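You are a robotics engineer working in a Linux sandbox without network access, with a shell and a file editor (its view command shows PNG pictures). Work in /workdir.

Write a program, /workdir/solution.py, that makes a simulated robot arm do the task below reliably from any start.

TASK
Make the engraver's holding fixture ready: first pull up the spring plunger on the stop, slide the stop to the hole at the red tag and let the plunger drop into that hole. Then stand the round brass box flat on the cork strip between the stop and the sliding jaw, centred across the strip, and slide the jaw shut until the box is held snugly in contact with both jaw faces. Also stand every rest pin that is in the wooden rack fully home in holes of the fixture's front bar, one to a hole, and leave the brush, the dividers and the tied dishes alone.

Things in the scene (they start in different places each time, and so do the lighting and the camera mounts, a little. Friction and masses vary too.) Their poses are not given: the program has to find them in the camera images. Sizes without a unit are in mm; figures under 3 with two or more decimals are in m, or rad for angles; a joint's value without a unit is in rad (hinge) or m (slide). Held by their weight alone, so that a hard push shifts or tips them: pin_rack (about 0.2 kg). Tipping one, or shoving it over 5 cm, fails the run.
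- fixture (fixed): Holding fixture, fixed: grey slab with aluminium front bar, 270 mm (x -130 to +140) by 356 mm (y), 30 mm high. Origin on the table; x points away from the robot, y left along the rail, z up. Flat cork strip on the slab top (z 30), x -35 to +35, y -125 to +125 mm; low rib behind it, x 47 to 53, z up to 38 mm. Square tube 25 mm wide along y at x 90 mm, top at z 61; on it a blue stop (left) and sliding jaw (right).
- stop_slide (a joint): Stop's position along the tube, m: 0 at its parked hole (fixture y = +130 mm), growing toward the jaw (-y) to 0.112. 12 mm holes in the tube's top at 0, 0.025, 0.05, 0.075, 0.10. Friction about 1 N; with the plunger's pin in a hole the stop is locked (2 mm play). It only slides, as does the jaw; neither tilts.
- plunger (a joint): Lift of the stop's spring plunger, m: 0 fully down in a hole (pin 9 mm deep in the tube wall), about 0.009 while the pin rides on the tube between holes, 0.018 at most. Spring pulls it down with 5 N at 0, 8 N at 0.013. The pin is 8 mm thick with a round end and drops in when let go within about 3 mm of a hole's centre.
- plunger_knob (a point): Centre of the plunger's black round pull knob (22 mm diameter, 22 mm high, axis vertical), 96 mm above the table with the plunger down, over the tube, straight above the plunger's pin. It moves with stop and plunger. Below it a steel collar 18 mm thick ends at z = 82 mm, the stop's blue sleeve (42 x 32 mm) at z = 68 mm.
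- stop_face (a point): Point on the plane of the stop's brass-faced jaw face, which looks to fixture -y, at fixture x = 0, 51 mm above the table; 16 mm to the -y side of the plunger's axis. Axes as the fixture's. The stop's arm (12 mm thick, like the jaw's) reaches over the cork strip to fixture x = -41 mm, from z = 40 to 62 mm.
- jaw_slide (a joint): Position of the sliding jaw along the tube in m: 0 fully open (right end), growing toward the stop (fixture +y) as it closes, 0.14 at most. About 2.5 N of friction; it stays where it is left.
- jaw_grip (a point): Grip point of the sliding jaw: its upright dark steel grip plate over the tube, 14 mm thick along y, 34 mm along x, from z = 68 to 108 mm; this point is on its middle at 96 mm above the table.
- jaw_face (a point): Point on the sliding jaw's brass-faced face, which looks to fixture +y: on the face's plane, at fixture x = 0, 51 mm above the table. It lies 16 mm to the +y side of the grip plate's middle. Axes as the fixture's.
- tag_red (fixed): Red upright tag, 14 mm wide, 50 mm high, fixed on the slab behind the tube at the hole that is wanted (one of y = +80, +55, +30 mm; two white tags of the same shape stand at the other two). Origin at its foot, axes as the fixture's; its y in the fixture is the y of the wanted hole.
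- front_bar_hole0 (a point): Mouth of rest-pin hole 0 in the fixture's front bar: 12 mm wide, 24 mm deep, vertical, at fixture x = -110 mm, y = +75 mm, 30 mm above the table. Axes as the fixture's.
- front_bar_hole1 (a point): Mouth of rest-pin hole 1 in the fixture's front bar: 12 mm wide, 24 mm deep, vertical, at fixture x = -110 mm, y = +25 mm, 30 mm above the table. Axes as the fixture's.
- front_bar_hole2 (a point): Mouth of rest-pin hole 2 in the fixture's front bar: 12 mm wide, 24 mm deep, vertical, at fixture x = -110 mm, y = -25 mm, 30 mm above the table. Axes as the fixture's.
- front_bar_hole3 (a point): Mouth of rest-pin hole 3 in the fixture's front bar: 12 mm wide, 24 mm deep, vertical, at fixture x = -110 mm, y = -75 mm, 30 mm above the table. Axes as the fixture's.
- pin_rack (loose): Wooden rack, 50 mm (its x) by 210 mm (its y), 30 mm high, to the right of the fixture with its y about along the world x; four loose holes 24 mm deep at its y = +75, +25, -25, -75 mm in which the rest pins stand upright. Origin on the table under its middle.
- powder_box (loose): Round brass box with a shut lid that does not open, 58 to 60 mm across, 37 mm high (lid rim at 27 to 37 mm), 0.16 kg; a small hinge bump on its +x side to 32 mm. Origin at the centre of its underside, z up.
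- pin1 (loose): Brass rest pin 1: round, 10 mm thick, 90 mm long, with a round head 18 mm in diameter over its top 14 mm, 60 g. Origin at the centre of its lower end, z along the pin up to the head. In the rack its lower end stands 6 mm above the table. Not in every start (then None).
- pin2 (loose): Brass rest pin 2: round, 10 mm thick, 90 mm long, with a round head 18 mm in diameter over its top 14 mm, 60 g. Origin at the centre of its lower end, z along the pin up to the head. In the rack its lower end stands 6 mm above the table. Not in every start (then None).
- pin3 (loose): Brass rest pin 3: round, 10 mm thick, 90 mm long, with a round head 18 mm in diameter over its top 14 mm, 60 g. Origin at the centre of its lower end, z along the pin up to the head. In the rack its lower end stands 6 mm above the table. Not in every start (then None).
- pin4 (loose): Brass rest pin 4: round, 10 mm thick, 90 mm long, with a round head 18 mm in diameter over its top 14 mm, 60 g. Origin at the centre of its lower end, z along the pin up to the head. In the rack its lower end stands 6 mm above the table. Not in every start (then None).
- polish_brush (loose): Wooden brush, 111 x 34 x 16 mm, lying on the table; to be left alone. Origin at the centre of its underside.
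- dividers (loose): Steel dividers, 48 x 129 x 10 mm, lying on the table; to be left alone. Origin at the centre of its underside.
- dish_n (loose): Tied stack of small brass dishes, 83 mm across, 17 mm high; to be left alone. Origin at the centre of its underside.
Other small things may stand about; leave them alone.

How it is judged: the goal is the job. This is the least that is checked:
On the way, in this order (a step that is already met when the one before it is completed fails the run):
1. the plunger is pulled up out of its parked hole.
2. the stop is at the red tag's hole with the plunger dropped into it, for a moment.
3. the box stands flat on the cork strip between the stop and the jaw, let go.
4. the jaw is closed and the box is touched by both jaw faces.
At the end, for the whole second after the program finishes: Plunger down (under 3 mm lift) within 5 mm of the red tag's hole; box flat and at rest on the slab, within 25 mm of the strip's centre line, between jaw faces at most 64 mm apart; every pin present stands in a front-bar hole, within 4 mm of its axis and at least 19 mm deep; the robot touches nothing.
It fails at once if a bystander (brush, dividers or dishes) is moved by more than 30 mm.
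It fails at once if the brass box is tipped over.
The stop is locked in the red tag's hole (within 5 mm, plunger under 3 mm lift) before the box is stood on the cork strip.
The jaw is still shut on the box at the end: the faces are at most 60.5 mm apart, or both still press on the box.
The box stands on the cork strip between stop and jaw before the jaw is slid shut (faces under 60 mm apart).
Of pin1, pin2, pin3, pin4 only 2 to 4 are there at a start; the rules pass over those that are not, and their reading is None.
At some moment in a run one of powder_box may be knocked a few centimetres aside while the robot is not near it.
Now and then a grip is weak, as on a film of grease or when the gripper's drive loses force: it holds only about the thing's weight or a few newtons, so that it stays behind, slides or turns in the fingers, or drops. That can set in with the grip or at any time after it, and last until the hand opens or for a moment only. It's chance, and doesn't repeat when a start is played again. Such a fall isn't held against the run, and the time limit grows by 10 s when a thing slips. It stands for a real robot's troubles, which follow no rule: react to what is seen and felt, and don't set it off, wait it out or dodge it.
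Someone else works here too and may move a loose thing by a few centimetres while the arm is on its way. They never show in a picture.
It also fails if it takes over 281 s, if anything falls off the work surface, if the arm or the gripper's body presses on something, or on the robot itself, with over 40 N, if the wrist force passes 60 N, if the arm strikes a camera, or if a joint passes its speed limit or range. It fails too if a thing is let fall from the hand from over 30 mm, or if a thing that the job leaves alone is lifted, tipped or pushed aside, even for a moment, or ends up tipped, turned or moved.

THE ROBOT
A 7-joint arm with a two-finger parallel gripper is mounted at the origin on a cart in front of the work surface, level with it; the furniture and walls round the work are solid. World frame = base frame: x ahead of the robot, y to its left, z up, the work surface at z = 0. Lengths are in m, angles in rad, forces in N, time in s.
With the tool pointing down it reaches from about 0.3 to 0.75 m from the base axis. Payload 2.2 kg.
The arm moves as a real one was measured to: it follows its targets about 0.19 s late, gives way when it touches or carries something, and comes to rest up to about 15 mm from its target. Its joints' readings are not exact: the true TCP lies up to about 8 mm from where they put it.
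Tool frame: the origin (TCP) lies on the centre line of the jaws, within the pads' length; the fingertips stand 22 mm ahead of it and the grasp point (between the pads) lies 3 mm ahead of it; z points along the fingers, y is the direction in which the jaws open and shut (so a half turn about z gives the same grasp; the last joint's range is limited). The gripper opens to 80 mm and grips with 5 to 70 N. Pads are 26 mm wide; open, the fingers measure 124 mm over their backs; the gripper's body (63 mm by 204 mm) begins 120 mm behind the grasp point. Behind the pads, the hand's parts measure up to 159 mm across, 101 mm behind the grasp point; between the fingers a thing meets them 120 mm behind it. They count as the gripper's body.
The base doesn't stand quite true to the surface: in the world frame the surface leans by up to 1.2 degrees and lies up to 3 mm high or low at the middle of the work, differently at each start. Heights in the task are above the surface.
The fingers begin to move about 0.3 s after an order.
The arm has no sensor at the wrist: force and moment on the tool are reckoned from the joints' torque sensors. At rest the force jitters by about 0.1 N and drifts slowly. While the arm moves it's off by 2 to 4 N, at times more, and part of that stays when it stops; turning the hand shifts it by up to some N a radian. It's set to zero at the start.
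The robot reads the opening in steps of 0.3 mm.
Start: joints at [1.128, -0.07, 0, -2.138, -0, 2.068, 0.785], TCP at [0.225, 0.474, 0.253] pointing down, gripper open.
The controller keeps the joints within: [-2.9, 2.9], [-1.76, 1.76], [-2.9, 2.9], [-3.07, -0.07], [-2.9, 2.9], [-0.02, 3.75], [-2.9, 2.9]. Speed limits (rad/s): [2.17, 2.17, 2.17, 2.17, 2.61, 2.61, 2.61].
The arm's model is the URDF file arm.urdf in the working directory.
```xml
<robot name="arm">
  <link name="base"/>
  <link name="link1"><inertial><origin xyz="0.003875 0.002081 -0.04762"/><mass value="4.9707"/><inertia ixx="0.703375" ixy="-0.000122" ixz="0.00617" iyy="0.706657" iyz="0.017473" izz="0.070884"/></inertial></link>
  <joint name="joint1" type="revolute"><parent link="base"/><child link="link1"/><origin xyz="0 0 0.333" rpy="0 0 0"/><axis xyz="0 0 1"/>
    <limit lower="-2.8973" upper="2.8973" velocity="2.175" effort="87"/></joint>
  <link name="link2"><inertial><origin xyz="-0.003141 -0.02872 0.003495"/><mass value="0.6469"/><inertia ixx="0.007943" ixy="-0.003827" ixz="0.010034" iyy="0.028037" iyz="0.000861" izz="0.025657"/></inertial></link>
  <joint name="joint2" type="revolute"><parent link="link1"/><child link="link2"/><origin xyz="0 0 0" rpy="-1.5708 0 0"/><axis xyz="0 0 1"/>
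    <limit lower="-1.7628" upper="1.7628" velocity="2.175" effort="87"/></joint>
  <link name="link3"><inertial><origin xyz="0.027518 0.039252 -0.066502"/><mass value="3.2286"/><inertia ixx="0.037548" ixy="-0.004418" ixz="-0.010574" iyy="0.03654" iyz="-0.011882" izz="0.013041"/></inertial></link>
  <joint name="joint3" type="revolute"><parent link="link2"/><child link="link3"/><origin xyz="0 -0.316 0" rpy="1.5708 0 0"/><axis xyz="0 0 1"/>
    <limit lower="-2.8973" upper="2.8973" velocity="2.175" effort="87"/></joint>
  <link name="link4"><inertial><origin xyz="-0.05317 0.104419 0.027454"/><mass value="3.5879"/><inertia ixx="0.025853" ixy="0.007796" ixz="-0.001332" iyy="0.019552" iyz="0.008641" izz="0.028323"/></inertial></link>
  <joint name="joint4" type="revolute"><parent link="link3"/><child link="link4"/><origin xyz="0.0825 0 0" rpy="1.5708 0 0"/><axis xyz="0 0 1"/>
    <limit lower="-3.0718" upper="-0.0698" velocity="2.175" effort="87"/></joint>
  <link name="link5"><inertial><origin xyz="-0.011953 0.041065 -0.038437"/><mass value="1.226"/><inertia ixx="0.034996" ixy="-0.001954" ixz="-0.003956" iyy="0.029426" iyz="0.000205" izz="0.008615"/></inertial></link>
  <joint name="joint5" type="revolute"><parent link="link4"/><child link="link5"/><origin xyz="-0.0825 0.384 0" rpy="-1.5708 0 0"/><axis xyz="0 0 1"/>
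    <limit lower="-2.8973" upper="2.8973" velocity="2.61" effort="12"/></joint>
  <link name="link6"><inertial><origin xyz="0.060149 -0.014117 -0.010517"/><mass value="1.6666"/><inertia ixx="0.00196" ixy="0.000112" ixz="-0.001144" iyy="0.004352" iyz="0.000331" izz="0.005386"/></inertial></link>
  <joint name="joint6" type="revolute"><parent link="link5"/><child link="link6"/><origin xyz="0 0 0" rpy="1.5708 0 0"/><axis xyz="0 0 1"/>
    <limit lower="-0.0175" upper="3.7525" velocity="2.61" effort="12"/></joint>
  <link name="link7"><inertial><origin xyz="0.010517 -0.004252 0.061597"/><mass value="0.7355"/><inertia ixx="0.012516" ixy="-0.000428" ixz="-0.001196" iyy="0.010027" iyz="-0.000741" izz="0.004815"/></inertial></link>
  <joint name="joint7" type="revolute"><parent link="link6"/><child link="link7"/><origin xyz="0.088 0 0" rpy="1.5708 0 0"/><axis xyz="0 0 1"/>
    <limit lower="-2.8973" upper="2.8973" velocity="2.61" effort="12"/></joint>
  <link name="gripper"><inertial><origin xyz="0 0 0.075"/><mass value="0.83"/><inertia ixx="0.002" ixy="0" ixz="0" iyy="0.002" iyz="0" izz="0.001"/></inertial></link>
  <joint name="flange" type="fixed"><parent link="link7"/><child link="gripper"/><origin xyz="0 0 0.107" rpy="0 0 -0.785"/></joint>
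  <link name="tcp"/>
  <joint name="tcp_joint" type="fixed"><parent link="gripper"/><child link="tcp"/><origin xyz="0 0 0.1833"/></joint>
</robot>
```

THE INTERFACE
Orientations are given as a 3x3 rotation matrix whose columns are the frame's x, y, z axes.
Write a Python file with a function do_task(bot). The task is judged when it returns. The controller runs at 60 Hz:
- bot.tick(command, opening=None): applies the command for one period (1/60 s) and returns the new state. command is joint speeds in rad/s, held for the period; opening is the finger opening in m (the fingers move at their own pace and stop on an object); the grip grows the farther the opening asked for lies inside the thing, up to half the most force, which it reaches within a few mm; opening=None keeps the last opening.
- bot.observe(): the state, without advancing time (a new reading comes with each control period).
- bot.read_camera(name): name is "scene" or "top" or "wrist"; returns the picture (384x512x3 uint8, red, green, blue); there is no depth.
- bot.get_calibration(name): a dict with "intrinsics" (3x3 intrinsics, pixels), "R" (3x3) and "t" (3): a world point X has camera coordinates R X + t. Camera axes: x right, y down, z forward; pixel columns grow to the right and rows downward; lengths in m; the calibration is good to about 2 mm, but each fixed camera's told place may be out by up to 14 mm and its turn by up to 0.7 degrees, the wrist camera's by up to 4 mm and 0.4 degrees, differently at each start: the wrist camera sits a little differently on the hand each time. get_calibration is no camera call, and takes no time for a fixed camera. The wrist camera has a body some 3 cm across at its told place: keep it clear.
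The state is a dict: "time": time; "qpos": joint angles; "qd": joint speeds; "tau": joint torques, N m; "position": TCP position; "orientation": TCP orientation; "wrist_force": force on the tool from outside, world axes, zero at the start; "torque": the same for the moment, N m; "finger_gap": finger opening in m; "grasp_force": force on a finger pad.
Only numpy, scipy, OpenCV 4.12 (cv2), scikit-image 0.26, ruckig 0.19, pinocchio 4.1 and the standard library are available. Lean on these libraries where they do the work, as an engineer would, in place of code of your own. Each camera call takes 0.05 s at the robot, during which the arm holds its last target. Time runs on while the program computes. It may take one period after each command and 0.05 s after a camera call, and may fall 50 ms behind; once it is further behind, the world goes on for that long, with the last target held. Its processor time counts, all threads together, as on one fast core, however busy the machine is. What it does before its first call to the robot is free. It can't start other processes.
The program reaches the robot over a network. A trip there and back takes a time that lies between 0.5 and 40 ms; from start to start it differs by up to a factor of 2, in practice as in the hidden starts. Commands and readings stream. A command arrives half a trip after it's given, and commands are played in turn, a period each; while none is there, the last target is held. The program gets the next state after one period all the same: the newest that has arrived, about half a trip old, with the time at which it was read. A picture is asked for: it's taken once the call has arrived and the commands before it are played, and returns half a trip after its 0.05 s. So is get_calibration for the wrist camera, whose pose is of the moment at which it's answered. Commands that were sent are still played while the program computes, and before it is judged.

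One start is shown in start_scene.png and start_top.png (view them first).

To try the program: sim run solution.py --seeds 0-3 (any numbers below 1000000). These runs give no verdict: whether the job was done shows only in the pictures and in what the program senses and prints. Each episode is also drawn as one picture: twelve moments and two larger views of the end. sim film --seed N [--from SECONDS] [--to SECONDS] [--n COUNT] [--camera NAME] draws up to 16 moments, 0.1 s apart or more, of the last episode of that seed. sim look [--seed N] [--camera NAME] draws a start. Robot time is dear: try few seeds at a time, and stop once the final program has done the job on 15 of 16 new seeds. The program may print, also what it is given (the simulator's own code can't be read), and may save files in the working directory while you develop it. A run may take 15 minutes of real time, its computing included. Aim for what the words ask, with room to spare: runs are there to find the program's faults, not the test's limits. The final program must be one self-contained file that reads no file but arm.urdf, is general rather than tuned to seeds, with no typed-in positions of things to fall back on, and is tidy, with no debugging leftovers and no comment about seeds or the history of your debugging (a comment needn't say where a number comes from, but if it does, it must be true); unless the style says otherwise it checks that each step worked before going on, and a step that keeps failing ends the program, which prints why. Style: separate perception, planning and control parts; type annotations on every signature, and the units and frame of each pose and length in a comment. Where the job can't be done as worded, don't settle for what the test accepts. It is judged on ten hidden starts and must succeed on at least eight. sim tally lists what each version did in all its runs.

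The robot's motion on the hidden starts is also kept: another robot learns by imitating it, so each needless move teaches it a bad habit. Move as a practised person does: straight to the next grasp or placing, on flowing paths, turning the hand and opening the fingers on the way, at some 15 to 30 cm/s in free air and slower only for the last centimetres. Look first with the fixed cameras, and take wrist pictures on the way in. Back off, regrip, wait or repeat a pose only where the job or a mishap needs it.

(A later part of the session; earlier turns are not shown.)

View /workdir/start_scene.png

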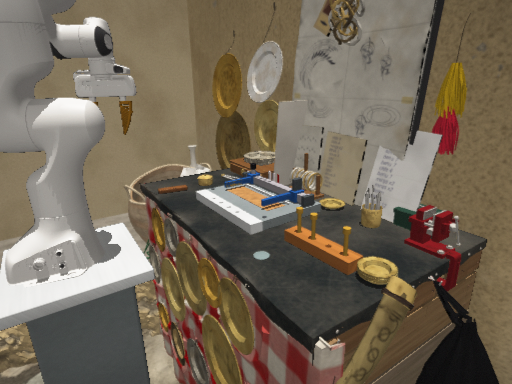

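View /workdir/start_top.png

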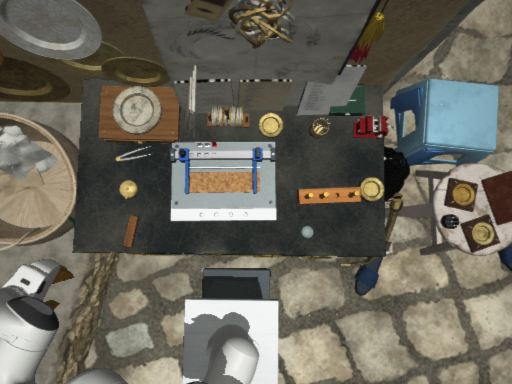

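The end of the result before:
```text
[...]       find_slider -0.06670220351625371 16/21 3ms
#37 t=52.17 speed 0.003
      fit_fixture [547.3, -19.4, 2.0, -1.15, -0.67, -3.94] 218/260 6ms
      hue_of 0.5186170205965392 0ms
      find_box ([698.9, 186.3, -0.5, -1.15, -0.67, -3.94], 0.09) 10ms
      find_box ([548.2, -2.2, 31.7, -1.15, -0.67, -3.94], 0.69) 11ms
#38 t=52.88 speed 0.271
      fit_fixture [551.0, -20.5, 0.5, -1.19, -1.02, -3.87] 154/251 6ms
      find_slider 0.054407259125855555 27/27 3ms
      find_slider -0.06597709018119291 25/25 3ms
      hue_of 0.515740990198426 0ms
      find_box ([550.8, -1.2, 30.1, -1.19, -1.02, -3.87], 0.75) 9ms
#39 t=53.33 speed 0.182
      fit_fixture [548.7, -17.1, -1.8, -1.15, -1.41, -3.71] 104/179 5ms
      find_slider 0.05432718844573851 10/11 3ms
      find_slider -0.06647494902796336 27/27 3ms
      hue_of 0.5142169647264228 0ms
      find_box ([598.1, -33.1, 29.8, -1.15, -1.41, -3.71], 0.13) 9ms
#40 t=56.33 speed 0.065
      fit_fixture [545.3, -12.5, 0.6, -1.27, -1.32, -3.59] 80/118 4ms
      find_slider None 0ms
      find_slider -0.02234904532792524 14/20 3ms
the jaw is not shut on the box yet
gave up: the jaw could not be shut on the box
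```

```bash
cd /workdir && python dev/replay.py r23134546 10 28 | sed -n 1,90p
```

View /workdir/v0.png

View /workdir/p.png

```text
      search_fixture [530.0, -20.0, 0.0, 0.0, -0.0, -4.0] 35ms
      fit_fixture [527.7, -20.0, -0.0, 0.0, 0.0, -3.8] 310/336 6ms
      find_tag 0.055 0ms
      find_slider -0.12553372878940547 27/27 4ms
      find_box ([523.0, 321.0, 0.0, 0.0, 0.0, 0.0], 0.89) 13ms
      search_rack [535.0, -325.0, 0.0, 0.0, 0.0, 6.0] 21ms
      fit_rack [535.2, -326.7, -0.4, 0.0, 0.0, 1.6] 100/104 4ms
      hue_of 0.41286356466043966 6ms
      pins_shown [1. 1. 1. 1.] 0ms
#0 t=2.55 speed 0.244
      search_fixture [552.6, -21.6, -0.0, 0.0, 0.0, -3.8] 9ms
      fit_fixture [549.9, -17.0, 1.5, -1.13, -0.75, -4.22] 154/180 5ms
      find_tag 0.055 0ms
      find_slider 0.12933094783763002 15/15 3ms
#1 t=3.00 speed 0.148
      fit_fixture [548.4, -14.1, 1.7, -1.1, -0.71, -3.86] 94/105 4ms
      find_tag 0.055 0ms
      find_slider 0.12896342893305654 27/27 3ms
#2 t=6.97 speed 0.070
      fit_fixture [545.5, -11.5, 1.8, -1.31, -0.49, -3.61] 63/89 4ms
      find_tag 0.055 0ms
      find_slider 0.05191542920439623 19/19 3ms
#3 t=8.22 speed 0.293
      hue_of 0.6298803137312653 0ms
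      find_box ([538.9, 332.4, -6.2, -1.31, -0.49, -3.61], 0.88) 10ms
      find_hinge 2.9321531433504737 0ms
#4 t=8.67 speed 0.157
      hue_of 0.5 0ms
      find_box ([541.8, 330.3, -6.1, -1.31, -0.49, -3.61], 0.63) 9ms
#5 t=11.82 speed 0.126
      fit_fixture [547.2, -19.1, 2.0, -1.23, -0.86, -3.43] 155/208 6ms
the thing has slipped out of the hand
the box is not on the cork yet
#6 t=13.84 speed 0.006
      hue_of 0.5208797378483265 0ms
      find_box ([545.8, -42.4, 32.5, -1.23, -0.86, -3.43], 0.79) 10ms
#7 t=13.89 speed 0.006
      hue_of 0.5211936770233858 0ms
      find_box ([545.8, -42.4, 32.5, -1.23, -0.86, -3.43], 0.79) 10ms
#8 t=14.19 speed 0.101
      hue_of 0.5219976646325493 0ms
      find_box ([544.8, -42.3, 32.5, -1.23, -0.86, -3.43], 0.79) 9ms
#9 t=16.12 speed 0.090
      fit_fixture [545.8, -16.9, 2.4, -1.12, -0.78, -3.67] 167/215 6ms
#10 t=18.93 speed 0.159
      fit_fixture [547.0, -19.1, -1.2, -1.12, -1.04, -4.86] 147/254 6ms
      find_slider 0.05454586299930727 24/27 3ms
      find_slider -0.12702179650016976 21/21 3ms
      hue_of 0.516105917907041 0ms
      find_box ([545.9, -2.7, 28.5, -1.12, -1.04, -4.86], 0.76) 10ms
#11 t=19.38 speed 0.088
      fit_fixture [546.5, -16.8, 0.2, -1.05, -0.69, -4.54] 91/146 5ms
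      find_slider 0.05330818425163131 27/27 3ms
      find_slider -0.12712914256980576 27/27 3ms
      hue_of 0.5186567632212371 0ms
      find_box ([545.9, 4.5, 29.8, -1.05, -0.69, -4.54], 0.59) 9ms
#12 t=22.76 speed 0.055
      fit_fixture [545.2, -12.6, 0.7, -1.26, -1.1, -3.6] 80/121 5ms
      find_slider None 0ms
      find_slider -0.02256517413002022 14/20 3ms
the jaw is not shut on the box yet
#13 t=22.82 speed 0.089
      fit_fixture [545.3, -12.7, 1.6, -1.24, -1.16, -3.59] 84/123 4ms
      find_slider None 0ms
      find_slider -0.022438463211952437 15/21 3ms
#14 t=23.00 speed 0.080
      fit_fixture [545.2, -13.5, 1.4, -1.16, -1.2, -3.59] 90/126 4ms
      find_slider None 0ms
      find_slider -0.02200058902980167 22/22 3ms
#15 t=25.62 speed 0.059
      fit_fixture [544.7, -13.7, 2.0, -0.87, -0.66, -3.58] 81/127 5ms
      find_slider 0.053652518274080234 14/14 4ms
      find_slider -0.0680804930756206 15/21 4ms
#16 t=27.02 speed 0.001
      fit_fixture [547.3, -19.4, 2.1, -1.11, -0.68, -3.96] 220/261 7ms
      hue_of 0.518774964831596 0ms
      find_box ([697.9, 186.4, -0.3, -1.11, -0.68, -3.96], 0.09) 10ms
      find_box ([548.1, -3.1, 31.8, -1.11, -0.68, -3.96], 0.69) 10ms
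#17 t=27.72 speed 0.271
      fit_fixture [550.5, -20.5, 0.3, -1.17, -1.03, -3.88] 149/253 6ms
      find_slider 0.054354077635448056 26/27 3ms
      find_slider -0.0674336772709291 25/25 3ms
      hue_of 0.5159139914380685 0ms
      find_box ([550.2, -2.1, 29.9, -1.17, -1.03, -3.88], 0.75) 9ms
#18 t=28.17 speed 0.187
      fit_fixture [548.8, -17.2, -1.7, -1.14, -1.38, -3.72] 107/179 5ms
      find_slider 0.05418760527861117 10/11 3ms
      find_slider -0.06788442907163675 27/27 4ms
      hue_of 0.5133714293856784 0ms
      find_box ([596.1, -34.0, 29.8, -1.14, -1.38, -3.72], 0.12) 9ms
```

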